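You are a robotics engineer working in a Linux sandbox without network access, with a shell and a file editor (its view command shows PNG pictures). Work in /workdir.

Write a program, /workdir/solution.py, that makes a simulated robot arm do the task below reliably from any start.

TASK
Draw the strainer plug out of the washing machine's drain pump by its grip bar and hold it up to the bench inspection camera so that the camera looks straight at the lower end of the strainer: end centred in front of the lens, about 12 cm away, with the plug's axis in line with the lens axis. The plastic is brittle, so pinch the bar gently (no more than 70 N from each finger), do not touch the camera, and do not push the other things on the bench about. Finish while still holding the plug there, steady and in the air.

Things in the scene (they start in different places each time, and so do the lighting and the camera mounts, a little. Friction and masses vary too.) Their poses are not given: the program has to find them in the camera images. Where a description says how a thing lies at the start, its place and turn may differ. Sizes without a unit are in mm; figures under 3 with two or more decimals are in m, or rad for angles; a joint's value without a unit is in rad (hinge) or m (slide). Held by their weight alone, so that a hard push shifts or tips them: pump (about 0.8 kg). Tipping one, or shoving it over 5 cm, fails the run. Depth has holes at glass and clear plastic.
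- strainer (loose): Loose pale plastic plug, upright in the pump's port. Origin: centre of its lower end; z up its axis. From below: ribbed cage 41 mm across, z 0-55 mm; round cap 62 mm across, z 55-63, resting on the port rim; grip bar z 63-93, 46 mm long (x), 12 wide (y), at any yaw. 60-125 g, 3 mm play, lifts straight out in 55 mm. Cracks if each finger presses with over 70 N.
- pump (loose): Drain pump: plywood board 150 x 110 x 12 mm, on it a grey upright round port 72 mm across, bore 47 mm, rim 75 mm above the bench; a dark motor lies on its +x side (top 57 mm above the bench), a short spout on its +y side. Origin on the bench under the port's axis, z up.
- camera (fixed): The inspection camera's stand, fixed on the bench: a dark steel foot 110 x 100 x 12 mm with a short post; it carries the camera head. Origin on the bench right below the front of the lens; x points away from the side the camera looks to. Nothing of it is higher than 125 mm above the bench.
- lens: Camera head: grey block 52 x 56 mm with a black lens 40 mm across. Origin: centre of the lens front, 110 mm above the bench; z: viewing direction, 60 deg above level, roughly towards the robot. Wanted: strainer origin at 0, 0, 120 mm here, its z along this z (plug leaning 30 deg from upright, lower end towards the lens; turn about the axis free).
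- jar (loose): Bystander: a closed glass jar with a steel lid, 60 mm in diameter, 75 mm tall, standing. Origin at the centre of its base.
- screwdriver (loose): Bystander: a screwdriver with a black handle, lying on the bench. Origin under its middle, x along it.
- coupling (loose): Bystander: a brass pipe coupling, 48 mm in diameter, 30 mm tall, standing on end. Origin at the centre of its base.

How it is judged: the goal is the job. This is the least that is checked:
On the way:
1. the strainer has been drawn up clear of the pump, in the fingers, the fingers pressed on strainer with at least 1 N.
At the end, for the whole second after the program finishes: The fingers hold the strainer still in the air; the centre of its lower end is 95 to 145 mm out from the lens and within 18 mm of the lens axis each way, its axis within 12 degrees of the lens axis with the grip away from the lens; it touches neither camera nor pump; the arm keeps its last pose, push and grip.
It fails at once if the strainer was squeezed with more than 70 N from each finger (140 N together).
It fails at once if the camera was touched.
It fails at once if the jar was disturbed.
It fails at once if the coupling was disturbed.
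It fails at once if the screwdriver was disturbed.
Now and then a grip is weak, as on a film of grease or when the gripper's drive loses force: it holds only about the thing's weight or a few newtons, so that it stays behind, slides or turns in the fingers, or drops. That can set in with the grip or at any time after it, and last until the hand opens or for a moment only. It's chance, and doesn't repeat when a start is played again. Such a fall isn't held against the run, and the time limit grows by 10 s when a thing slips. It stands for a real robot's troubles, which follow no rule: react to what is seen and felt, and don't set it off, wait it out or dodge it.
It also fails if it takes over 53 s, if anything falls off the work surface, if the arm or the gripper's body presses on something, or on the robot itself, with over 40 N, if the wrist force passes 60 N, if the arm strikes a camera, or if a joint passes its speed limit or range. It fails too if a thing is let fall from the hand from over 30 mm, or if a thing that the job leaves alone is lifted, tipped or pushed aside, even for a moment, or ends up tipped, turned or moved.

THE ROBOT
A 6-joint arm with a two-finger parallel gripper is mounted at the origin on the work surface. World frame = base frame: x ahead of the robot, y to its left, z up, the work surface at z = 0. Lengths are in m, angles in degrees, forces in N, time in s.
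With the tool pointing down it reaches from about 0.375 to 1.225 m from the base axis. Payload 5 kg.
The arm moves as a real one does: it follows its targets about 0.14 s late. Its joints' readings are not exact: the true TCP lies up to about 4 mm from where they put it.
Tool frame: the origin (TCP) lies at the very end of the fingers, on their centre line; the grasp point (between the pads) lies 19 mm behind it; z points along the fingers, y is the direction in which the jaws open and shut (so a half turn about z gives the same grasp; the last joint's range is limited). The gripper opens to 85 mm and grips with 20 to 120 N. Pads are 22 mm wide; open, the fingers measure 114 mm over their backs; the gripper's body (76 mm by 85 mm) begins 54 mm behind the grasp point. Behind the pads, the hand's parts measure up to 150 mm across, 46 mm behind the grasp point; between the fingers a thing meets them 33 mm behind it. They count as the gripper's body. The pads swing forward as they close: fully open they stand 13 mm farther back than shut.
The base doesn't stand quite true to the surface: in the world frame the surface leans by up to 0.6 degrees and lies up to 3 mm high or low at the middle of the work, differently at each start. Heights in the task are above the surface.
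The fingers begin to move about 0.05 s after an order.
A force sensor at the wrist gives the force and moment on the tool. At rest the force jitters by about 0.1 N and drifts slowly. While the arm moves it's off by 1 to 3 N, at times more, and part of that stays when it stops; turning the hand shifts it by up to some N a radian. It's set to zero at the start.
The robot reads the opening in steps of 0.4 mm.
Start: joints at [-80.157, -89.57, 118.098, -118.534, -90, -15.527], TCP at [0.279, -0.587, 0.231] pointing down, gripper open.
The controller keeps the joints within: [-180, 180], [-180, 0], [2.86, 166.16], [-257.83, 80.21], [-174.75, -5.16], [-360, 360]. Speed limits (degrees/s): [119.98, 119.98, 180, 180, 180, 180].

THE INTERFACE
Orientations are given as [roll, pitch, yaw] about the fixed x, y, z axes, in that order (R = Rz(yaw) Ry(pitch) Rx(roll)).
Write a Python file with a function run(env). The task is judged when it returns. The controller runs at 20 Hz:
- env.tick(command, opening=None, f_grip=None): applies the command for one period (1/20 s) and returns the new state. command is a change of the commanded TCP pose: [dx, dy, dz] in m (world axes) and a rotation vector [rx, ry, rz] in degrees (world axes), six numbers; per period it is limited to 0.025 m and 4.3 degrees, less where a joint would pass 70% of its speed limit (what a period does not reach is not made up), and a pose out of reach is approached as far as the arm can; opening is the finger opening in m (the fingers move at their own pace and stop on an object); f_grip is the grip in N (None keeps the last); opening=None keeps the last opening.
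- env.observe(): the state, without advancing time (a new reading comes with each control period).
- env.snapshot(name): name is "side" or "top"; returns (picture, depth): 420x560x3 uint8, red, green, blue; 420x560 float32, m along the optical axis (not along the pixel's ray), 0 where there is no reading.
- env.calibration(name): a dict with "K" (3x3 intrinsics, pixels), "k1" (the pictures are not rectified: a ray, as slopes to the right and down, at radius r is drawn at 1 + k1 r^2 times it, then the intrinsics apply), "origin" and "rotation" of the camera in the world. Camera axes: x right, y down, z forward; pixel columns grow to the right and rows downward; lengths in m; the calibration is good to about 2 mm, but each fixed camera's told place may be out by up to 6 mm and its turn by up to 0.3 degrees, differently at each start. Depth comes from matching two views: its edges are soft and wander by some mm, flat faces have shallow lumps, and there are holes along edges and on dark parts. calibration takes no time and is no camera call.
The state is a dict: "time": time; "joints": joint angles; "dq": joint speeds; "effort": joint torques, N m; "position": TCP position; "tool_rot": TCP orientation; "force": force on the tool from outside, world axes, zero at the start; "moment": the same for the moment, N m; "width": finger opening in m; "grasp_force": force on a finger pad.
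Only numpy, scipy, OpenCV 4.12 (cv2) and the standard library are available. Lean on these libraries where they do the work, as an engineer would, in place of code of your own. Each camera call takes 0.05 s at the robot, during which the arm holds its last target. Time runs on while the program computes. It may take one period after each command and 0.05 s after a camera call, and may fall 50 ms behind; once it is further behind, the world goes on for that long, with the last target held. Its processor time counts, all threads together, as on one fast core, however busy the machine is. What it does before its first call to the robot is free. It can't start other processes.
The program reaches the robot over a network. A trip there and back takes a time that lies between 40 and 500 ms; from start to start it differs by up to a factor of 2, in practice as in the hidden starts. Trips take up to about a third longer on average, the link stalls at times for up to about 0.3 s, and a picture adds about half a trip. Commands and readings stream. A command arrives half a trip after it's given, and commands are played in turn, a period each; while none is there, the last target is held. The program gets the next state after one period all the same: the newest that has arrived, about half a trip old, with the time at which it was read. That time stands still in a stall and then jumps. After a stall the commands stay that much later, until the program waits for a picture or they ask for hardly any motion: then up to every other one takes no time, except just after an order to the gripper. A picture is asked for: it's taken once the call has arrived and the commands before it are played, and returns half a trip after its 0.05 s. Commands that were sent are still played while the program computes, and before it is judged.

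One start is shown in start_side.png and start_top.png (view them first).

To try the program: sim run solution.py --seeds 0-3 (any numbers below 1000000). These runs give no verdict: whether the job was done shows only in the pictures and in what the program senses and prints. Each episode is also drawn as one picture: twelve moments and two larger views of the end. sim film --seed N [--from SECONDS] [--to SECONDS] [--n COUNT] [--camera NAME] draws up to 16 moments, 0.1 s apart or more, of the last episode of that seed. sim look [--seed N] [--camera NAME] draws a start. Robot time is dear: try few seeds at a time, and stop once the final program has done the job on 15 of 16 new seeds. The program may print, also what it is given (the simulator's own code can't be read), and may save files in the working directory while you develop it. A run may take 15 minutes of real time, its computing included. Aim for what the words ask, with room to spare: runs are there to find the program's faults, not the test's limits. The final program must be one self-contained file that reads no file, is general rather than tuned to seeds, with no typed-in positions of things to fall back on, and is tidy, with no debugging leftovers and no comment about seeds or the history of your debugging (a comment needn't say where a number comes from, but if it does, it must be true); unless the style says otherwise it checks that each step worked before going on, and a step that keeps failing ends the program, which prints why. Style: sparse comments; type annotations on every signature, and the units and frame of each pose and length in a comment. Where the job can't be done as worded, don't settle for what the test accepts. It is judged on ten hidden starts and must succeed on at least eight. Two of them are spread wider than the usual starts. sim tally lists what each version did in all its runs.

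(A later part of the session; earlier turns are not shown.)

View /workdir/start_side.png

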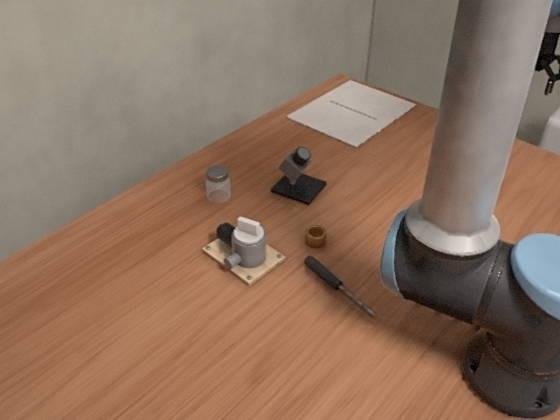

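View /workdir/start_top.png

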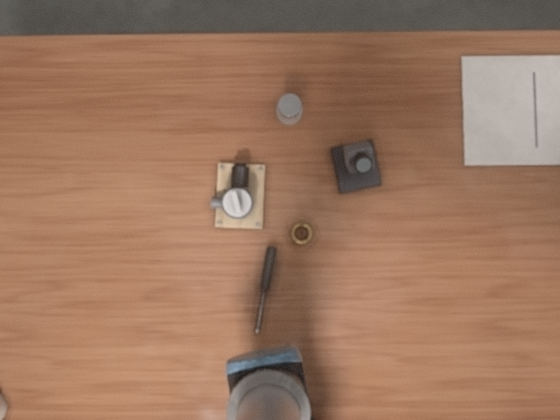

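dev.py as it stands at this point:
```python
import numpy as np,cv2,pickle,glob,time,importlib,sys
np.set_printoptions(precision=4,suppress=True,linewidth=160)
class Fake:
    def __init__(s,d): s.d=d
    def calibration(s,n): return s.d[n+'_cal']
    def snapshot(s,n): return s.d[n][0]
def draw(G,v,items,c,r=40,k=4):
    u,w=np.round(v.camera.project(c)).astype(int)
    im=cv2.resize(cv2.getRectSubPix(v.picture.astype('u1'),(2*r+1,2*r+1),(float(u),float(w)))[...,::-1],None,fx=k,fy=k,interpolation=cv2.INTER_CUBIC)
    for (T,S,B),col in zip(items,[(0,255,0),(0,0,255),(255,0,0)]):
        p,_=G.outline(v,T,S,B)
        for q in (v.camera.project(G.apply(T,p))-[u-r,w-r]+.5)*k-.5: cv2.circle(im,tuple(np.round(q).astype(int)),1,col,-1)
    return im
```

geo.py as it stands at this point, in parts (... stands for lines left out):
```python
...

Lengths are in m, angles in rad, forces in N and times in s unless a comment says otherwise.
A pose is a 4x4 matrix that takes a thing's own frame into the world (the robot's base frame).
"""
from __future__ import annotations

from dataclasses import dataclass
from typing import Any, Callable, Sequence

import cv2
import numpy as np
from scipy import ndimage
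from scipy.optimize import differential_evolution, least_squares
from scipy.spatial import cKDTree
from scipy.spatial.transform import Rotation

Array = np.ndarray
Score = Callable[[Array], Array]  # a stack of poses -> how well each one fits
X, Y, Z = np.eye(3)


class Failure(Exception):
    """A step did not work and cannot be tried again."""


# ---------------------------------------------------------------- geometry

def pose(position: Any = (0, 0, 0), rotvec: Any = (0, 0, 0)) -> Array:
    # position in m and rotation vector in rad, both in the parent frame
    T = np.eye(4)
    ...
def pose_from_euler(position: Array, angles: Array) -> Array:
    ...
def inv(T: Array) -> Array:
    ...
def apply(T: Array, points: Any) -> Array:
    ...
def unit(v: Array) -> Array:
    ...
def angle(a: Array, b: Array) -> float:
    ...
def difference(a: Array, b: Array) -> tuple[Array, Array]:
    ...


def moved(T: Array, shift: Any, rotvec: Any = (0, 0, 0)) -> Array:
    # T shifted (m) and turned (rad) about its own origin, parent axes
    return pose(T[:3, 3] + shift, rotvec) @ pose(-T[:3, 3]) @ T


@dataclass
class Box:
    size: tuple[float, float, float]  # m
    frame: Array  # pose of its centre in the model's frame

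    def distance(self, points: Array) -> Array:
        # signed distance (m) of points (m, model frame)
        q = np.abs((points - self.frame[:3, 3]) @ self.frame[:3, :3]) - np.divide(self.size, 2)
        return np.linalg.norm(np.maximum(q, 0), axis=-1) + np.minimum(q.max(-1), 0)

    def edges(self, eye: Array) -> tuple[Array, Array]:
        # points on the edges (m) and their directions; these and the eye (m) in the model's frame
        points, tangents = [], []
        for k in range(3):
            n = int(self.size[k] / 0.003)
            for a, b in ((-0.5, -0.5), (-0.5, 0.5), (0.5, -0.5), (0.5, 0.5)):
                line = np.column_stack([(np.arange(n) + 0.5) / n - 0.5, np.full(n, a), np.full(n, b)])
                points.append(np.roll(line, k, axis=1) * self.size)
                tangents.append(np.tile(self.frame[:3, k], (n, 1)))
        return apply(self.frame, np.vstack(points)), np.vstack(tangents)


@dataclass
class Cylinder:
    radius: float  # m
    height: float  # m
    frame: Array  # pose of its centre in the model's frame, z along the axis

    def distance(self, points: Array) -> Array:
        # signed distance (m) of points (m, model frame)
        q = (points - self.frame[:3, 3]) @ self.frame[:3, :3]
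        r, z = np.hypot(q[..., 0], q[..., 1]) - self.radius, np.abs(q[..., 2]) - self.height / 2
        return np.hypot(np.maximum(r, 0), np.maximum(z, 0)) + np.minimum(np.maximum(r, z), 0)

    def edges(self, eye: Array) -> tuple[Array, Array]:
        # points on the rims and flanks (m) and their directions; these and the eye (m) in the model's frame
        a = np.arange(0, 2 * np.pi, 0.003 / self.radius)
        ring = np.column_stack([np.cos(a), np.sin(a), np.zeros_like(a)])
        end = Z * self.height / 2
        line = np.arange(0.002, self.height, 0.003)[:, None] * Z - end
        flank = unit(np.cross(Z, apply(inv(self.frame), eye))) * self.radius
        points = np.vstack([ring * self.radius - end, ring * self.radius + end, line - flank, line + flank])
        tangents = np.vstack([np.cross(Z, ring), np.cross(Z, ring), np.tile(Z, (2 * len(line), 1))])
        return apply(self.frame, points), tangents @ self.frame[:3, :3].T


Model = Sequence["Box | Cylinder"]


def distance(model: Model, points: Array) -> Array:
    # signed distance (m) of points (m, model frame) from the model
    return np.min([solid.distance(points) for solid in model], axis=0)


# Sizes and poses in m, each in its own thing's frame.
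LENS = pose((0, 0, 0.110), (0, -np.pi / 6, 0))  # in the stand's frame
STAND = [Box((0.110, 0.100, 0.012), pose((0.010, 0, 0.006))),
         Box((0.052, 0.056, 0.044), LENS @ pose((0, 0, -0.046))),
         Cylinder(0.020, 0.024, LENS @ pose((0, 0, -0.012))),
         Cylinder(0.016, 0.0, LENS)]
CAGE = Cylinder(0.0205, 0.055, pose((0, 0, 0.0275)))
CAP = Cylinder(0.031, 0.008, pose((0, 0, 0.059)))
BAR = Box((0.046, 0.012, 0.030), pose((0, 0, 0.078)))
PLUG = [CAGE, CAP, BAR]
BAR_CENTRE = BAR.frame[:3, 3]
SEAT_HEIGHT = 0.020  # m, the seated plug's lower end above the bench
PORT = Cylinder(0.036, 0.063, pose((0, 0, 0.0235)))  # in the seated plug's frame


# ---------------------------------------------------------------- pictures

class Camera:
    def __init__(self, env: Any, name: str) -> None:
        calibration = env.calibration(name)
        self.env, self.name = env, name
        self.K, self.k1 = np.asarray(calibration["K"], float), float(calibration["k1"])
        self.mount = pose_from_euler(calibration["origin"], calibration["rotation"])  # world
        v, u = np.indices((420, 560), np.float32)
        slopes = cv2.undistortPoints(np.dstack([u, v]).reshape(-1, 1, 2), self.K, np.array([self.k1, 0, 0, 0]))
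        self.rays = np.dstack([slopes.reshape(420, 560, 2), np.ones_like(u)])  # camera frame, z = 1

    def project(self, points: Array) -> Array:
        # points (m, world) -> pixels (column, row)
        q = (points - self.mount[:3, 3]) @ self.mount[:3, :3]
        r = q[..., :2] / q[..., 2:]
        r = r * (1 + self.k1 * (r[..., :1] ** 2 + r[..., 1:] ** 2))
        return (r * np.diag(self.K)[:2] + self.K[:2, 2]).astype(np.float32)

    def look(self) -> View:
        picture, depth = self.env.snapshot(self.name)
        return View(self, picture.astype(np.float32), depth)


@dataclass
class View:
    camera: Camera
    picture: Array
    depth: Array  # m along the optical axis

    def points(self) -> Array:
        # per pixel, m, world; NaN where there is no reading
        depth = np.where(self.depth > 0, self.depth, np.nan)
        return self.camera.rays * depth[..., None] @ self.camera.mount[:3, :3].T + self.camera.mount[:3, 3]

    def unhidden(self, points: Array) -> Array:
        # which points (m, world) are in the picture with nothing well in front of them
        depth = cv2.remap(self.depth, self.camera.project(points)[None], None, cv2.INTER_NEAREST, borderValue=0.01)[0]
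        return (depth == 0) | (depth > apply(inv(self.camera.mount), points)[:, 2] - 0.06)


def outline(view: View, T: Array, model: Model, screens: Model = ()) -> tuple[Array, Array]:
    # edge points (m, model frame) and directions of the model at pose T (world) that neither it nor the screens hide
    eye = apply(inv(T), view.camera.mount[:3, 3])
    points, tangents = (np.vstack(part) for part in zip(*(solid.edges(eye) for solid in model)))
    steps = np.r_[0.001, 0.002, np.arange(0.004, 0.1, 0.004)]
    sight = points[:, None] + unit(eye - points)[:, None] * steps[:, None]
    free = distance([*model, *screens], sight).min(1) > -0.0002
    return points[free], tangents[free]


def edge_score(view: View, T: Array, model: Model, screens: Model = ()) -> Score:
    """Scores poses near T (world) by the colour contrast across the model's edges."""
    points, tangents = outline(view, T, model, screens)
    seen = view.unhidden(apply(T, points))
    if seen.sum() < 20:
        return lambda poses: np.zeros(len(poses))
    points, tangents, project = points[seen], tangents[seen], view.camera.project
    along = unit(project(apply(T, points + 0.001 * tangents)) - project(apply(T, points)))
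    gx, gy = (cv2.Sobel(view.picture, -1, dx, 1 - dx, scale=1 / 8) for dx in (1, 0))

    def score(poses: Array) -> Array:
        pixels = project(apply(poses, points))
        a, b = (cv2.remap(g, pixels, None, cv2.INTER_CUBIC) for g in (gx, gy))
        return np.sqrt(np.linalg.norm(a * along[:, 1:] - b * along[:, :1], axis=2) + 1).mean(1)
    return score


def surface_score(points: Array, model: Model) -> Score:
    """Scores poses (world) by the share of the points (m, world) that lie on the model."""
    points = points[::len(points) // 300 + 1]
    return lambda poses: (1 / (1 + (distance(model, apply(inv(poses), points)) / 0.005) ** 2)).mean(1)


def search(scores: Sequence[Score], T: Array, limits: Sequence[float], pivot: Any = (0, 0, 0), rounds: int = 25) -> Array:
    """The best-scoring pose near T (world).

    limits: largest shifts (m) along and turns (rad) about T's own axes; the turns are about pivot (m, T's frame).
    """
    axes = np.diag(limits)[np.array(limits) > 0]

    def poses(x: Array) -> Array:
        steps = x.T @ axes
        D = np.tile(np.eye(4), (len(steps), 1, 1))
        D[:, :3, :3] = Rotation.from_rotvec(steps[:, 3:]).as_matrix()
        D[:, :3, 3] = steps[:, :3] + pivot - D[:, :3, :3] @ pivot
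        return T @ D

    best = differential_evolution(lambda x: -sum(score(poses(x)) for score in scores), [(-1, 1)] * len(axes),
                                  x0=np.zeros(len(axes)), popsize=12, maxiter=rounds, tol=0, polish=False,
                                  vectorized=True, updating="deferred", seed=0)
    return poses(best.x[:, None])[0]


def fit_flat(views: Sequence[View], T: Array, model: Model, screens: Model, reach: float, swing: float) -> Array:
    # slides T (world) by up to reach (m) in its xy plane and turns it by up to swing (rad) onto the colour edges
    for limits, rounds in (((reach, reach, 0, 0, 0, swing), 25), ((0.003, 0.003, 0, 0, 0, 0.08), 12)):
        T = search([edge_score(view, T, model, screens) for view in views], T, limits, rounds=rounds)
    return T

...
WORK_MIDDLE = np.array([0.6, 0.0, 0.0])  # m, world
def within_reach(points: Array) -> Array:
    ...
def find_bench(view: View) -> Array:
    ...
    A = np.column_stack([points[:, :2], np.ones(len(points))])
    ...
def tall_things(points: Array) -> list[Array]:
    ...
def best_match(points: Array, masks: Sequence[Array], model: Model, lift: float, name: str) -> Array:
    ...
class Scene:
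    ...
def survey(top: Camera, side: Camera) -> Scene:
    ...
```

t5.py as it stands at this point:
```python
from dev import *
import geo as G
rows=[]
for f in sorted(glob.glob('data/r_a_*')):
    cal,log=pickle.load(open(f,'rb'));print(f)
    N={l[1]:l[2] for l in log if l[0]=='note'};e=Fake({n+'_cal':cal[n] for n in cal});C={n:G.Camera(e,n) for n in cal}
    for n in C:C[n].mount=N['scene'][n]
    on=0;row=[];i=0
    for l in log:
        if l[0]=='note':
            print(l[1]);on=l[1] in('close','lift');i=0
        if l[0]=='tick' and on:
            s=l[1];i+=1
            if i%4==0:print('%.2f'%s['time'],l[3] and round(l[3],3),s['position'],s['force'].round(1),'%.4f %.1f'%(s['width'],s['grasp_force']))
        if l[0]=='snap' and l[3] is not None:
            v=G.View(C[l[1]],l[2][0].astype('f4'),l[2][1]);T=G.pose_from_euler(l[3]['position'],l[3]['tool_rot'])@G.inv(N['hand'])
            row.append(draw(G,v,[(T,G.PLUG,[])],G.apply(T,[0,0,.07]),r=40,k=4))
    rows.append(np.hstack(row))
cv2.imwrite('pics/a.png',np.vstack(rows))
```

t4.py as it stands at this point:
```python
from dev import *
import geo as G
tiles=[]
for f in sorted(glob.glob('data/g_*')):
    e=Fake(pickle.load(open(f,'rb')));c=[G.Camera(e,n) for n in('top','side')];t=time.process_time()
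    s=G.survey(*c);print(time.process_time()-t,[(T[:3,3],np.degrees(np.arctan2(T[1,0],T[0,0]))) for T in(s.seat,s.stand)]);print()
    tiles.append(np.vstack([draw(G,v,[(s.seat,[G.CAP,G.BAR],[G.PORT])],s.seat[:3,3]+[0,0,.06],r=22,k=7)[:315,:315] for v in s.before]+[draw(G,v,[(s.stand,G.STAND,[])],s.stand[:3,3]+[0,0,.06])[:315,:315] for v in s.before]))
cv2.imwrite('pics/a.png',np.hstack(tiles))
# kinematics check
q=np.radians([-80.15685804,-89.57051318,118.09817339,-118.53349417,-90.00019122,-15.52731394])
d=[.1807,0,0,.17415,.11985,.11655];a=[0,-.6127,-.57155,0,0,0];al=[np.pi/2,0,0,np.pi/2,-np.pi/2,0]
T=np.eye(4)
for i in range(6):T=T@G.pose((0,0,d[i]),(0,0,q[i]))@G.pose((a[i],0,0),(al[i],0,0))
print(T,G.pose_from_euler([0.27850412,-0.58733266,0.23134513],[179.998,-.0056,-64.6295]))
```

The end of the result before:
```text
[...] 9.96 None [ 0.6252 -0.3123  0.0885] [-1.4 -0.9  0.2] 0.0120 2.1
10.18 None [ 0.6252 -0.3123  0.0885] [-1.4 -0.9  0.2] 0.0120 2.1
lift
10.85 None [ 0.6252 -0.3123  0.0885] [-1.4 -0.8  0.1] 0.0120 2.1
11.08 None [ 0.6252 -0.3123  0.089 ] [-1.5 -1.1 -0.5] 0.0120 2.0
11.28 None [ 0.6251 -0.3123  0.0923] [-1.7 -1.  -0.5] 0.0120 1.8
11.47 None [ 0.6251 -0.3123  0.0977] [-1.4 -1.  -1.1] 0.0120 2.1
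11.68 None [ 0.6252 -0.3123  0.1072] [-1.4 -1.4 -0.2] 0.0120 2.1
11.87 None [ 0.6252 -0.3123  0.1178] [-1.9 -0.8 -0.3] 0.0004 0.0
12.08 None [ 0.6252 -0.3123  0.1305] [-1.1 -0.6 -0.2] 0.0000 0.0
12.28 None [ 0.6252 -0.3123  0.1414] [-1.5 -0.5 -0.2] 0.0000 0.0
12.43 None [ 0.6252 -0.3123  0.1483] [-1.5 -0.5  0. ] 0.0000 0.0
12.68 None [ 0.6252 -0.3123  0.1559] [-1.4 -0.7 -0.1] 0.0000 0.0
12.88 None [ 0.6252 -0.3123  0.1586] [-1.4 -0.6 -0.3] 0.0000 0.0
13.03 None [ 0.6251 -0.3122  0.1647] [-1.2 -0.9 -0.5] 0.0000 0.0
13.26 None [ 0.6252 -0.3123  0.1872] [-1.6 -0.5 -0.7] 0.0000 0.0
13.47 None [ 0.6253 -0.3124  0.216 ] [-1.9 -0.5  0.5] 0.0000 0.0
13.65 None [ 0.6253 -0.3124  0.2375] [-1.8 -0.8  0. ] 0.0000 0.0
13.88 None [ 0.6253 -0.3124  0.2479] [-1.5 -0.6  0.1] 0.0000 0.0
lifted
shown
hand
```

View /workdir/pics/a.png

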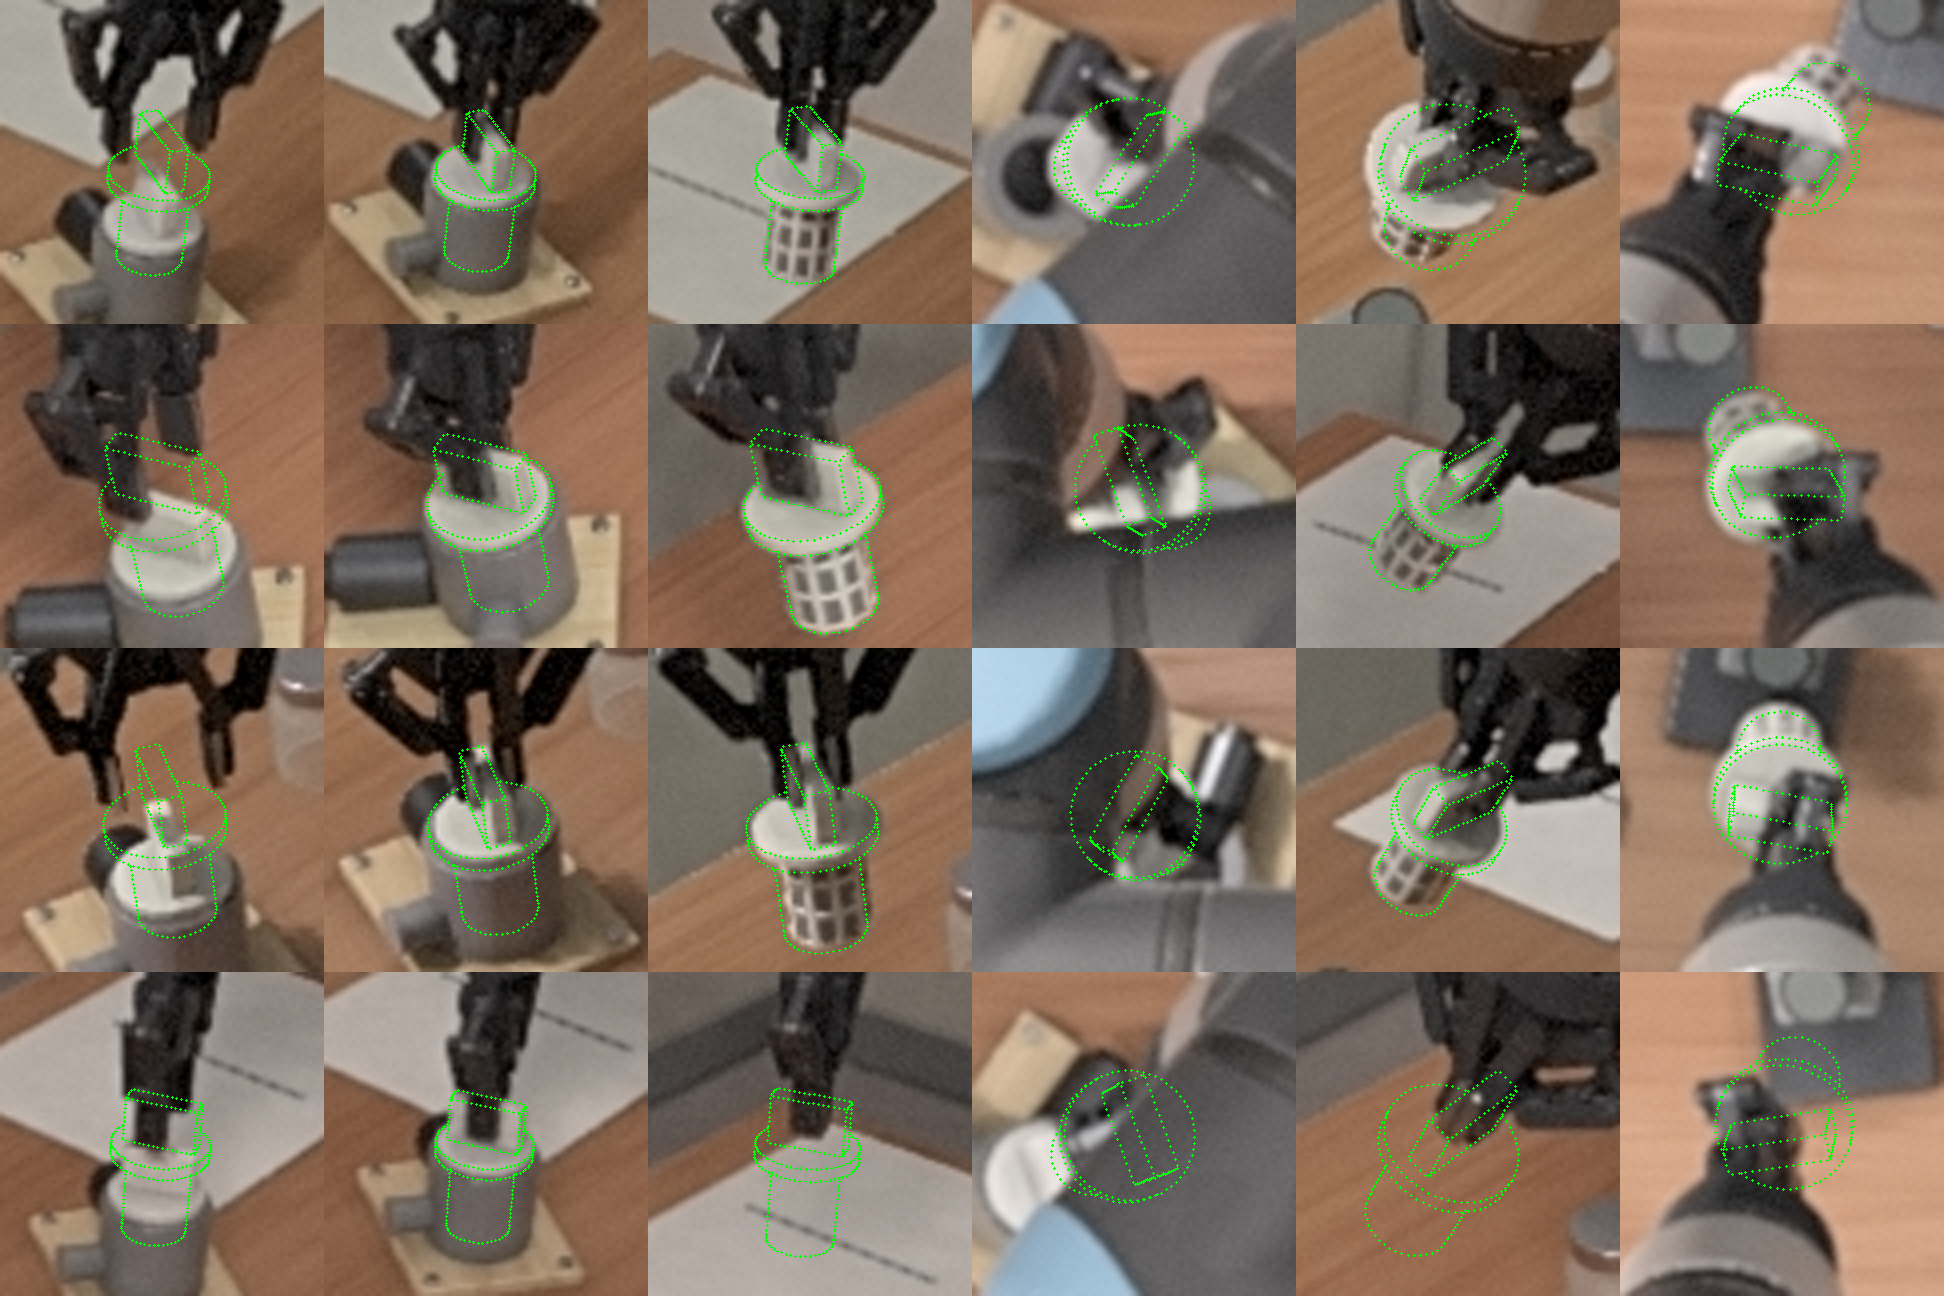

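```bash
cd /workdir; python3 - <<'E'
s=open('geo.py').read()
s=s.replace('''    """A step did not work and cannot be tried again."""
''','''    """The job cannot go on."""


class Retry(Exception):
    """This try at the job went wrong, but a new grip may mend it."""
''')
s=s.replace("from typing import Any, Callable, Sequence","from itertools import product\nfrom typing import Any, Callable, Sequence")
s=s[:s.index('@dataclass\nclass Scene')]
s+='''@dataclass
class Scene:
    cameras: list[Camera]  # top and side
    bench: Array  # pose, world
    stand: Array  # pose, world
    seat: Array  # pose of the plug as it sat in the pump, world
    first: list[View]  # top and side, before anything was moved
    latest: View  # the newest top view with the arm out of the way

    def height(self, points: Array) -> Array:
        # m above the bench of points in m, world
        return (points - self.bench[:3, 3]) @ self.bench[:3, 2]

    def look(self) -> list[View]:
        return [camera.look() for camera in self.cameras]

    def obstacles(self, plug: Array) -> Array:
        # points (m, world) filling everything on the bench but the plug at the given pose (world)
        points = self.latest.points()
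        height = cv2.medianBlur(np.nan_to_num(self.height(points)).astype(np.float32), 3)
        tops = points[::2, ::2][((height > 0.009) & (height < 0.14) & within_reach(points))[::2, ::2]]
        tops = tops[distance(PLUG, apply(inv(plug), tops)) > 0.012]
        columns = np.vstack([tops - drop * Z for drop in np.arange(0, 0.12, 0.015)])
        stand = [apply(self.stand, solid.edges(X + Y)[0]) for solid in STAND]
        return np.vstack([columns[self.height(columns) > 0], *stand])


def survey(top: Camera, side: Camera) -> Scene:
    """Finds the plug and the stand in each picture, and corrects both mounts to agree on their mean."""
    views = [top.look(), side.look()]
    benches = [find_bench(view) for view in views]
    shift, lean = difference(*benches)
    bench = moved(benches[0], shift / 2, lean / 2)
    bench[2, 3] /= 2  # the base stands truer to the bench than the cameras' places are known
    for view, seen in zip(views, benches):
        view.camera.mount = bench @ inv(seen) @ view.camera.mount

    points = apply(inv(bench), views[0].points())
    masks = sorted(tall_things(points), key=lambda mask: -views[0].picture[mask].mean())  # palest first
    seat = bench @ best_match(points, masks[:1], [CAP, BAR, PORT], SEAT_HEIGHT, "plug")
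    stand = bench @ best_match(points, masks[1:], STAND, 0.0, "inspection camera")
    things = [(fit_flat(views[:1], T, model, screens, 0.008, 0.35), model, screens)
              for T, model, screens in ((seat, [CAP, BAR], [PORT]), (stand, STAND, []))]

    gaps = [fit_flat(views[1:], T, model, screens, 0.02, 0.1)[:3, 3] - T[:3, 3]
            for T, model, screens in things if in_sight(views[1], T, model) > 0.7]
    gap = np.mean(gaps, axis=0) if gaps else np.zeros(3)
    top.mount, side.mount = moved(top.mount, 0.4 * gap), moved(side.mount, -0.6 * gap)
    seat, stand = (fit_flat(views, moved(T, 0.4 * gap), model, screens, 0.003, 0.1) for T, model, screens in things)
    return Scene([top, side], bench, stand, seat, views, views[0])


def lowest(scene: Scene, T: Array, model: Model) -> float:
    # m above the bench of the lowest point of the model at pose T (world)
    return min(scene.height(apply(T, solid.edges(X + Y)[0])).min() for solid in model)


def pale(scene: Scene, view: View) -> Array:
    # pixels about as pale as the plug was in this camera's first picture
    first = scene.first[scene.cameras.index(view.camera)]
    u, v = view.camera.project(apply(scene.seat, BAR_CENTRE))
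    colour = np.median(cv2.getRectSubPix(first.picture, (9, 9), (float(u), float(v))), axis=(0, 1))
    share = view.picture / colour
    return (share.min(2) > 0.45) & (share.min(2) > 0.8 * share.max(2))


def refine(views: Sequence[View], points: Array, T: Array, screens: Model, limits: Sequence[float]) -> tuple[Array, float]:
    # the plug's pose near T (world) that fits both the colour edges and the points (m, world), and its score
    surface = surface_score(points, PLUG)

    def scores(near: Array) -> list[Score]:
        return [edge_score(view, near, PLUG, screens) for view in views] + [lambda poses: 4 * surface(poses)]

    T = search(scores(T), T, limits, CAP.frame[:3, 3])
    return T, sum(score(T[None])[0] for score in scores(T))


def find_loose_plug(scene: Scene, views: Sequence[View]) -> Array:
    """The pose (world) of the plug wherever it has come to rest, from views with the arm out of the way."""
    clouds = []
    for view, first in zip(views, scene.first):
        points = view.points()
        height = scene.height(points)
        at_seat = (distance(PLUG, apply(inv(scene.seat), points)) < 0.025) & (height > 0.078)
        new = (first.depth - view.depth > 0.012) | (first.depth == 0)
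        clouds.append(points[(new | at_seat) & pale(scene, view) & (height > 0.01) & (height < 0.2) & within_reach(points)])
    if len(clouds[0]) < 100:
        raise Failure("the plug is nowhere to be seen")
    sample = clouds[0][::5]
    middle = sample[cKDTree(clouds[0]).query_ball_point(sample, 0.04, return_length=True).argmax()]
    points = np.vstack([cloud[np.linalg.norm(cloud - middle, axis=1) < 0.075] for cloud in clouds])
    middle = points.mean(0)
    surface = surface_score(points, PLUG)

    if np.linalg.norm((middle - scene.seat[:3, 3])[:2]) < 0.025:
        T = search([surface], scene.seat, (0.015, 0.015, 0, 0, 0, np.pi / 2))
        if surface(T[None])[0] > 0.75:
            return fit_flat(views, T, [CAP, BAR], [PORT], 0.006, 0.35)

    tilts = [(0, 0)] + [(np.radians(80), heading) for heading in np.arange(6) * np.pi / 3]
    guesses = [pose(middle - 0.015 * Z, heading * Z) @ pose(rotvec=tilt * Y) @ pose(-0.05 * Z) for tilt, heading in tilts]
    guesses = [search([surface], T, (0.025, 0.025, 0.025, 0.6, 0.6, np.pi / 2), 0.05 * Z, 15) for T in guesses]
    T = max(guesses, key=lambda T: surface(T[None])[0])
    T = search([surface], T, (0.008, 0.008, 0.008, 0.25, 0.25, np.pi / 2), 0.05 * Z)
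    fits = [refine(views, points, T @ pose(rotvec=roll * Z), [], (0.005, 0.005, 0.005, 0.15, 0.15, 0.45))
            for roll in np.arange(4) * np.pi / 4]
    T = max(fits, key=lambda fit: fit[1])[0]
    T = refine(views, points, T, [], (0.002, 0.002, 0.002, 0.06, 0.06, 0.15))[0]
    if surface(T[None])[0] < 0.55:
        raise Failure("the loose plug's pose could not be made out")
    return T


def find_held_plug(scene: Scene, views: Sequence[View], tool: Array, hand: Array, width: float) -> Array | None:
    """The pose (world) of the plug in the fingers, or None if it is not seen there.

    tool: TCP pose, world; hand: the expected TCP pose in the plug's frame; width: finger opening, m.
    """
    T = tool @ inv(hand)
    views = [view for view in views if in_sight(view, T, [CAGE, CAP]) > 0.5]
    points = np.vstack([np.empty((0, 3))] + [view.points()[pale(scene, view)] for view in views])
    points = points[(np.linalg.norm(points - apply(T, BAR_CENTRE), axis=1) < 0.11) & (scene.height(points) > 0.13)]
    points = points[distance(hand_model(width)[2:], apply(inv(tool), points)) > 0]
    if len(points) < 120:
        return None
    # Between flat pads the plug can only slide along them and turn about the jaws' axis.
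    surface = surface_score(points, PLUG)
    T = search([lambda poses: surface(poses @ inv(hand))], tool, (0.025, 0.008, 0.025, 0, 1.2, 0), -0.01 * Z) @ inv(hand)
    for reach, swing in ((0.006, 0.15), (0.002, 0.05)):
        fingers = [Box(box.size, inv(T) @ tool @ box.frame) for box in hand_model(width)]
        turns = swing * (np.abs(hand[:3, 1]) > 0.7)
        T = refine(views, points, T, fingers, (reach, reach, reach, *turns))[0]
    return T if surface(T[None])[0] > 0.5 else None


def hand_model(width: float) -> list[Box]:
    # fingers, links and body in the tool's frame at a finger opening in m
    return [Box((0.022, 0.014, 0.040), pose((0, side * (width / 2 + 0.007), -0.020))) for side in (-1, 1)] + [
        Box((0.030, width + 0.060, 0.016), pose((0, 0, -0.048))),
        Box((0.040, width / 4 + 0.130, 0.050), pose((0, 0, -0.081))),
        Box((0.080, 0.088, 0.130), pose((0, 0, -0.138)))]
'''
s=s.replace('''def edge_score(''','''def in_sight(view: View, T: Array, model: Model) -> float:
    # the share of the outline of the model at pose T (world) that nothing else hides
    return float(view.unhidden(apply(T, outline(view, T, model)[0])).mean())


def edge_score(''')
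open('geo.py','w').write(s)
E
cat > arm.py <<'E'


# ---------------------------------------------------------------- the arm

PERIOD = 0.05
GRIP = 40.0  # N from each finger
FORCE_LIMIT = 15.0  # N of change at the wrist that stops a move
# Denavit-Hartenberg rows: d (m), a (m), alpha (rad)
LINKS = [pose((a, 0, d), alpha * X) for d, a, alpha in (
    (0.1807, 0, np.pi / 2), (0, -0.6127, 0), (0, -0.57155, 0),
    (0.17415, 0, np.pi / 2), (0.11985, 0, -np.pi / 2), (0.11655, 0, 0))]
TOOL = pose(0.1726 * Z, -np.pi / 2 * Z)  # TCP in the flange's frame, m
# Well inside the controller's ranges, and away from the singular poses.
JOINT_RANGE = np.radians([[-170, 170], [-170, -10], [20, 156], [-245, 70], [-150, -30], [-345, 345]])


def link_frames(joints: Array) -> Array:
    # poses (world) of the base, the six links and the TCP
    frames = [np.diag([-1.0, -1.0, 1.0, 1.0])]
    for q, link in zip(joints, LINKS):
        frames.append(frames[-1] @ pose(rotvec=q * Z) @ link)
    return np.array(frames + [frames[-1] @ TOOL])


def feasible(joints: Array, path: Sequence[Array]) -> bool:
    # whether straight moves through the TCP poses (world) keep the joints in range and the wrist above the things
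    for goal in path:
        start = link_frames(joints)[-1]
        shift, turn = difference(start, goal)
        for share in (*np.linspace(0.1, 1, 10), 1, 1):
            frames = link_frames(joints)
            axes = frames[:6, :3, 2]
            jacobian = np.hstack([np.cross(axes, frames[-1, :3, 3] - frames[:6, :3, 3]), axes]).T
            error = np.concatenate(difference(frames[-1], moved(start, share * shift, share * turn)))
            joints = joints + np.linalg.solve(jacobian, error)
            if (joints < JOINT_RANGE[:, 0]).any() or (joints > JOINT_RANGE[:, 1]).any() or frames[3:6, 2, 3].min() < 0.2:
                return False
    return True


class Arm:
    def __init__(self, env: Any) -> None:
        self.env = env
        self.state = env.observe()
        self.home = self.target = self.pose()  # first and commanded TCP poses, world

    def pose(self) -> Array:
        # measured TCP pose, world
        return pose_from_euler(self.state["position"], self.state["tool_rot"])

    def can_follow(self, *path: Array) -> bool:
        # path: TCP poses, world
        return feasible(np.radians(self.state["joints"]), path)

    def empty(self) -> bool:
        return self.state["width"] < 0.006

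    def firm(self) -> bool:
        return not self.empty() and self.state["grasp_force"] > GRIP / 2

    def step(self, T: Array, opening: float | None = None) -> None:
        # T: TCP pose, world; opening in m
        shift, turn = difference(self.target, T)
        self.state = self.env.tick(np.r_[shift, np.degrees(turn)], opening, None if opening is None else GRIP)
        self.target = T

    def move(self, T: Array, speed: float, go_on: Callable[[], bool] = lambda: True) -> bool:
        """Moves straight to T (world) at up to speed (m/s); brakes and returns False once go_on says no."""
        start, force = self.target, self.state["force"]
        shift, turn = difference(start, T)
        length = max(np.linalg.norm(shift), 1e-4)
        seconds = max(length / speed, np.linalg.norm(turn) / 1.1, np.sqrt(length / 0.6), 0.2) * np.pi / 2
        phase, pace, braking = 0.0, 1.0, False
        while phase < 1 and pace > 0:
            if np.linalg.norm(self.state["force"] - force) > FORCE_LIMIT:
                self.back_off(start)
                raise Retry("the hand met something")
            braking = braking or not go_on()
            pace -= 0.125 * braking
            phase = min(phase + pace * PERIOD / seconds, 1.0)
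            share = (1 - np.cos(np.pi * phase)) / 2
            self.step(moved(start, share * shift, share * turn))
        return not braking

    def back_off(self, towards: Array) -> None:
        # retraces up to 30 mm of a move that began at the given TCP pose (world)
        shift, turn = difference(self.target, towards)
        share = min(0.03 / max(np.linalg.norm(shift), 1e-4), 1.0) / 6
        for _ in range(6):
            self.step(moved(self.target, share * shift, share * turn))

    def settle(self) -> None:
        for _ in range(50):
            self.step(self.target)
            shift, turn = difference(self.pose(), self.target)
            if np.linalg.norm(shift) < 0.0015 and np.linalg.norm(turn) < 0.01 and np.abs(self.state["dq"]).max() < 0.6:
                return
        self.target = self.pose()
        raise Retry("the arm did not reach its target")

    def open(self, width: float) -> None:
        # width in m
        for _ in range(60):
            self.step(self.target, width)
            if self.state["width"] > width - 0.004:
                return
        raise Failure("the fingers do not open")

    def close(self, thickness: float) -> None:
        """Closes slowly on a thing of the given thickness (m) and waits for the fingers to stop."""
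        for opening in np.arange(self.state["width"], thickness - 0.008, -0.0015):
            self.step(self.target, opening)
        self.step(self.target, 0.0)
        readings = []
        while len(readings) < 50:
            self.step(self.target)
            readings.append((self.state["time"], self.state["width"], self.state["grasp_force"]))
            times, widths, forces = np.transpose(readings[-5:])
            if self.empty() or (np.ptp(times) > 0.14 and np.ptp(widths) < 0.0003 and forces.min() > 0.5):
                return


# ---------------------------------------------------------------- the job

SHOW_DISTANCE = 0.120  # m from the lens to the plug's lower end
TRAVEL_HEIGHT = 0.23  # m, the empty hand's TCP, world
CARRY_HEIGHT = 0.17  # m, the carried plug's lowest point above the bench
TRIES = 5


@dataclass
class Grasp:
    hand: Array  # TCP pose in the plug's frame once the fingers have shut
    tool: Array  # TCP pose to shut them at, world
    thickness: float  # m between the pads
    opening: float  # m while approaching

    def approach(self) -> list[Array]:
        # TCP poses, world
        near = self.tool @ pose(-0.04 * Z)
        return [moved(near, max(TRAVEL_HEIGHT - near[2, 3], 0.02) * Z), near, self.tool]


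def clearance(scene: Scene, obstacles: Array, grasp: Grasp) -> float:
    # m left between the open hand and the bench or the obstacles (m, world) on the way in
    model = hand_model(grasp.opening)
    obstacles = obstacles[np.linalg.norm(obstacles - grasp.tool[:3, 3], axis=1) < 0.25]
    gaps = [distance(model, apply(inv(grasp.tool @ pose(-back * Z)), obstacles)).min(initial=1.0) for back in (0, 0.04)]
    return min(*gaps, lowest(scene, grasp.tool, model))


def plan_grasp(arm: Arm, scene: Scene, plug: Array) -> Grasp:
    """The most upright grasp of the bar with room for the hand; plug is its pose, world."""
    options = []
    # Across the bar's faces, where shutting may roll a lying plug into line, or else across its ends.
    ways = [(0.0, 0.012, 0.045, roll) for roll in (0.0, -0.3, 0.3)] + [(np.pi / 2, 0.046, 0.070, 0.0)]
    for (jaws, thickness, opening, roll), slant, flip in product(ways, np.radians(range(-75, 76, 15)), (0, np.pi)):
        tip = (0.011 * np.sin(slant), 0, 0.071 + 0.010 * abs(np.sin(slant)))
        hand = pose(rotvec=jaws * Z) @ pose(tip, (np.pi - slant) * Y) @ pose(rotvec=flip * Z)
        tool = plug @ pose(rotvec=roll * Z) @ hand
        tilt, travel = angle(tool[:3, 2], -Z), np.linalg.norm(difference(arm.target, tool)[1])
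        if tilt < np.radians(52):
            cost = tilt ** 2 + 0.4 * slant ** 2 + 0.4 * abs(roll) + 0.1 * jaws + 0.02 * travel
            options.append((cost, Grasp(hand, tool, thickness, opening)))
    obstacles = scene.obstacles(plug)
    rooms: dict[int, float] = {}
    for needed in (0.010, 0.004):
        for index, (_, grasp) in enumerate(sorted(options, key=lambda option: option[0])):
            if index not in rooms:
                rooms[index] = clearance(scene, obstacles, grasp)
            if rooms[index] > needed and arm.can_follow(*grasp.approach()):
                return grasp
    raise Failure("the plug lies where its bar cannot be gripped safely")


def pick(arm: Arm, scene: Scene, grasp: Grasp) -> None:
    above, near, at = grasp.approach()
    arm.step(arm.target, grasp.opening)
    arm.move(above, 0.5)
    arm.move(near, 0.25)
    arm.move(at, 0.05)
    arm.settle()
    up = scene.bench[:3, 2]
    plug = at @ inv(grasp.hand)
    in_port = np.linalg.norm(plug[:3, 3] - scene.seat[:3, 3]) < 0.015
    for _ in range(3):
        arm.close(grasp.thickness)
        if abs(arm.state["width"] - grasp.thickness) > 0.004:
            arm.open(grasp.opening)
            raise Retry("the fingers did not shut on the bar")
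        if arm.firm():
            break
        print("The grip is weak; gripping again.")
        arm.open(grasp.opening)
    else:
        raise Failure("the gripper keeps losing its force")
    if not arm.move(moved(at, (0.065 if in_port else 0.015) * up), 0.07, arm.firm) and not arm.firm():
        if arm.empty():
            raise Retry("the plug stayed behind")
        if arm.target[2, 3] - at[2, 3] < 0.05:
            arm.move(moved(at, min(0.01, arm.target[2, 3] - at[2, 3]) * up), 0.05)
            arm.settle()
            arm.open(grasp.opening)
            raise Retry("the grip weakened, so the plug was put back")
    arm.move(moved(at, max(CARRY_HEIGHT - lowest(scene, plug, PLUG), 0.065) * up), 0.15, lambda: not arm.empty())


def inspect(arm: Arm, scene: Scene, hand: Array) -> Array | None:
    """Measures the TCP's pose in the held plug's frame, starting from the last known one; None if it is not seen."""
    arm.settle()
    if not arm.empty():
        tool = arm.pose()
        plug = find_held_plug(scene, scene.look(), tool, hand, arm.state["width"])
        arm.settle()
        if not arm.empty():
            return None if plug is None else inv(plug) @ tool
    raise Retry("the plug fell out of the fingers")


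def slipped(before: Array, now: Array, slide: float, turn: float) -> bool:
    # whether the bar moved by over slide (m) or turn (rad) between two TCP poses in the plug's frame
    shift = apply(inv(now), BAR_CENTRE) - apply(inv(before), BAR_CENTRE)
    return np.linalg.norm(shift) > slide or angle(before[2, :3], now[2, :3]) > turn


def plan_showing(arm: Arm, scene: Scene, hand: Array) -> Array:
    # the plug's pose (world) before the lens, turned about its axis to suit the arm; hand: TCP pose in the plug's frame
    def cost(plug: Array) -> float:
        tool = plug @ hand
        twist = abs(np.cross(plug[:3, 2], Z) @ tool[:3, 1])  # of the plug's weight, about the jaws' axis
        return 3 * angle(tool[:3, 2], -Z) ** 2 + twist + 0.15 * np.linalg.norm(difference(arm.target, tool)[1])

    options = [scene.stand @ LENS @ pose(SHOW_DISTANCE * Z, turn * Z) for turn in np.radians(range(0, 360, 15))]
    for plug in sorted(options, key=cost):
        if arm.can_follow(plug @ hand):
            return plug
    raise Retry("the lens cannot be reached with this grip")


def show(arm: Arm, scene: Scene, grasp: Grasp) -> None:
    """Carries the plug to the lens and corrects its pose by sight until it is seen to be in place and still."""
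    goal, shown, slips = None, False, 0
    for _ in range(8):
        seen = inspect(arm, scene, grasp.hand)
        steady = seen is not None and not slipped(grasp.hand, seen, *((0.003, 0.07) if shown else (0.012, 0.2)))
        slips += seen is not None and not steady
        grasp.hand = grasp.hand if seen is None else seen
        if not arm.firm():
            raise Retry("the grip weakened")
        if slips > 1 or distance([BAR], apply(grasp.hand, -0.005 * Z) * [1, 1, 1]) > 0.004:
            raise Retry("the plug is slipping in the fingers")
        if goal is None:
            goal = plan_showing(arm, scene, grasp.hand)
        plug = arm.pose() @ inv(grasp.hand)
        off, lean = np.linalg.norm(plug[:3, 3] - goal[:3, 3]), angle(plug[:3, 2], goal[:3, 2])
        if shown and steady and off < 0.004 and lean < 0.06:
            print(f"The plug is before the lens: seen {1000 * off:.1f} mm and {np.degrees(lean):.1f} degrees off.")
            return
        shown = seen is not None and off < 0.04
        arm.move(goal @ grasp.hand, 0.25, arm.firm)
    raise Retry("the plug could not be seen to be in place")


def set_down(arm: Arm, scene: Scene, grasp: Grasp, taken_from: Array) -> None:
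    """Stands the held plug on the nearest free part of the bench and lets go; taken_from is its earlier pose, world."""
    plug = arm.target @ inv(grasp.hand)
    spots = scene.latest.points()[::6, ::6].reshape(-1, 3)
    spots = spots[within_reach(spots) & (np.abs(scene.height(spots)) < 0.008)]
    spots = spots[(np.linalg.norm(spots - WORK_MIDDLE, axis=1) < 0.35) & (np.abs(spots[:, 0] - WORK_MIDDLE[0]) < 0.15)]
    room = cKDTree(scene.obstacles(taken_from)[:, :2]).query(spots[:, :2])[0]
    spot = spots[np.argmin(np.linalg.norm((spots - plug[:3, 3])[:, :2], axis=1) + 10 * np.maximum(0.1 - room, 0))]
    up = scene.bench[:3, 2]
    righting = Rotation.align_vectors([up], [plug[:3, 2]])[0].as_rotvec()
    for turn in (righting, np.zeros(3)):
        rest = moved(plug, spot - plug[:3, 3], turn)
        rest = moved(rest, (0.005 - lowest(scene, rest, PLUG)) * up) @ grasp.hand
        path = [moved(rest, (CARRY_HEIGHT - 0.005) * up), moved(rest, 0.02 * up), rest]
        if lowest(scene, rest, hand_model(grasp.opening)) > 0.01 and arm.can_follow(*path):
            if all(arm.move(T, speed, lambda: not arm.empty()) for T, speed in zip(path, (0.2, 0.15, 0.03))):
                arm.settle()
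            arm.open(grasp.opening)
            return
    raise Failure("there is nowhere to set the plug down for a new grip")


def find_again(arm: Arm, scene: Scene) -> Array:
    """Takes the empty hand out of the pictures and returns the plug's pose (world) once it lies still."""
    if arm.target[2, 3] < TRAVEL_HEIGHT - 0.04:
        arm.move(arm.target @ pose(-0.04 * Z), 0.1)
        arm.move(moved(arm.target, (TRAVEL_HEIGHT - arm.target[2, 3]) * Z), 0.3)
    arm.move(arm.home, 0.55)
    arm.settle()
    for _ in range(12):
        views = scene.look()
        scene.latest = scene.cameras[0].look()
        change = cv2.blur(np.abs(scene.latest.picture - views[0].picture).max(2), (5, 5))
        if (change[within_reach(scene.latest.points())] > 25).sum() < 15:
            return find_loose_plug(scene, views)
    raise Failure("the plug does not come to rest")


def do_job(env: Any) -> None:
    scene = survey(Camera(env, "top"), Camera(env, "side"))
    arm, plug = Arm(env), scene.seat
    for _ in range(TRIES):
        grasp = plan_grasp(arm, scene, plug)
        try:
            pick(arm, scene, grasp)
            show(arm, scene, grasp)
            return
        except Retry as trouble:
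            print(f"At {arm.state['time']:.1f} s: {trouble}.")
        if not arm.empty() and arm.state["width"] < grasp.thickness + 0.004:
            set_down(arm, scene, grasp, plug)
        plug = find_again(arm, scene)
    raise Failure(f"{TRIES} tries went wrong")


def run(env: Any) -> None:
    try:
        do_job(env)
    except (Failure, Retry) as trouble:
        print(f"Stopped: {trouble}.")
E
cat geo.py arm.py > solution.py
cat > t6.py <<'E'
from dev import *
import solution as G
rows=[]
g={'%d'%(abs(d['top_cal']['origin'][0])*1e6):d for d in (pickle.load(open(f,'rb')) for f in glob.glob('data/g_*'))}
for f in sorted(glob.glob('data/r_a_*')):
    cal,log=pickle.load(open(f,'rb'));print(f)
    N={l[1]:l[2] for l in log if l[0]=='note'};S=[l for l in log if l[0]=='snap']
    e=Fake({**{n+'_cal':cal[n] for n in cal},'top':[S[0][2]],'side':[S[1][2]]});C={n:G.Camera(e,n) for n in cal}
    sc=G.survey(C['top'],C['side']);row=[]
    class E:
        def observe(s): return g[f[-10:-4]]['state']
    t=time.process_time();gr=G.plan_grasp(G.Arm(E()),sc,sc.seat);print(gr.hand[:3].ravel(),G.clearance(sc,sc.obstacles(sc.seat),gr),time.process_time()-t)
    t=time.process_time();print(G.difference(sc.seat,G.find_loose_plug(sc,sc.first)),time.process_time()-t)
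    for k in(4,6):
        vs=[G.View(C[l[1]],l[2][0].astype('f4'),l[2][1]) for l in S[k:k+2]];st=S[k][3];tool=G.pose_from_euler(st['position'],st['tool_rot'])
        for pert in (np.eye(4),G.pose((.008,0,.01),(0,.5,0))):
            t=time.process_time();T=G.find_held_plug(sc,vs,tool,N['hand']@pert,.012);E0=tool@G.inv(N['hand'])
            print(k,[round(G.in_sight(v,E0,[G.CAGE,G.CAP]),2) for v in vs],None if T is None else (G.difference(E0,T)[0]*1e3,np.degrees(G.difference(E0,T)[1])),round(time.process_time()-t,2))
        for v in vs:
            v2=G.View(v.camera,v.picture*np.where(G.pale(sc,v),1,.6)[...,None],v.depth)
            row.append(draw(G,v2,[(E0 if T is None else T,G.PLUG,[])],G.apply(E0,[0,0,.07]),r=40,k=4))
    rows.append(np.hstack(row))
cv2.imwrite('pics/a.png',np.vstack(rows))
E
OMP_NUM_THREADS=1 python3 t6.py
```

View /workdir/pics/a.png

```text
data/r_a_471582.pkl
[ 1.     0.     0.     0.     0.    -1.     0.     0.     0.     0.    -1.     0.071] 0.03054921740424853 0.042497969000000024
(array([0., 0., 0.]), array([-0.    , -0.    ,  0.0038])) 0.25250332100000006
4 [1.0, 0.49] (array([ 1.7153, -0.9022, -1.1115]), array([-0.4228, -0.6504, -0.0067])) 0.25
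4 [1.0, 0.49] (array([ 1.7438, -0.9411, -1.0705]), array([-0.421 , -0.6476, -0.0067])) 0.24
6 [0.86, 0.88] (array([6.824, 3.781, 2.486]), array([ 1.0138, -0.2166,  0.6038])) 0.36
6 [0.86, 0.88] (array([6.7025, 3.7778, 2.7717]), array([ 1.1247, -0.2403,  0.6699])) 0.34
data/r_a_472888.pkl
[ 1.     0.     0.     0.     0.    -1.     0.     0.     0.     0.    -1.     0.071] 0.02836818632594477 0.03565152100000013
(array([ 0.0003,  0.0002, -0.    ]), array([-0.0005, -0.    , -0.0523])) 0.25193926099999997
4 [0.99, 0.23] (array([ 0.4254,  0.7293, -0.2541]), array([-0.0038,  0.0106,  0.    ])) 0.27
4 [0.99, 0.23] (array([ 0.2559,  0.5822, -0.3978]), array([-0.1064,  0.2966,  0.0009])) 0.26
6 [1.0, 0.87] (array([-4.476 ,  1.4618,  0.7137]), array([-0.82  ,  0.0375, -0.4628])) 0.34
6 [1.0, 0.87] (array([-3.8496,  1.7081, -0.6651]), array([-0.0265,  0.0012, -0.015 ])) 0.34
data/r_a_475422.pkl
[ 1.     0.     0.     0.     0.    -1.     0.     0.     0.     0.    -1.     0.071] 0.028159910811813342 0.035343280999999394
(array([-0.0001,  0.0001, -0.    ]), array([-0.    ,  0.    ,  0.0007])) 0.2533092109999995
4 [1.0, 0.46] (array([-0.1621, -2.9876,  1.3906]), array([-0.9437, -1.866 , -0.0059])) 0.28
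4 [1.0, 0.46] (array([-0.1055, -2.9764,  1.6892]), array([-1.0816, -2.1386, -0.0067])) 0.27
6 [1.0, 0.91] (array([ 2.6302, -0.2571,  1.963 ]), array([-2.0595,  0.3361, -1.2349])) 0.36
6 [1.0, 0.91] (array([ 2.3924, -0.2501,  2.6038]), array([-2.3723,  0.3872, -1.4224])) 0.36
data/r_a_481134.pkl
[ 1.     0.     0.     0.     0.    -1.     0.     0.     0.     0.    -1.     0.071] 0.024893886343751476 0.03410710900000069
(array([-0.0001,  0.0001,  0.    ]), array([ 0.0001, -0.0002,  0.0337])) 0.23136293800000018
4 [1.0, 0.49] None 0.04
4 [1.0, 0.49] None 0.04
6 [0.99, 0.8] None 0.07
6 [0.99, 0.8] None 0.07
```

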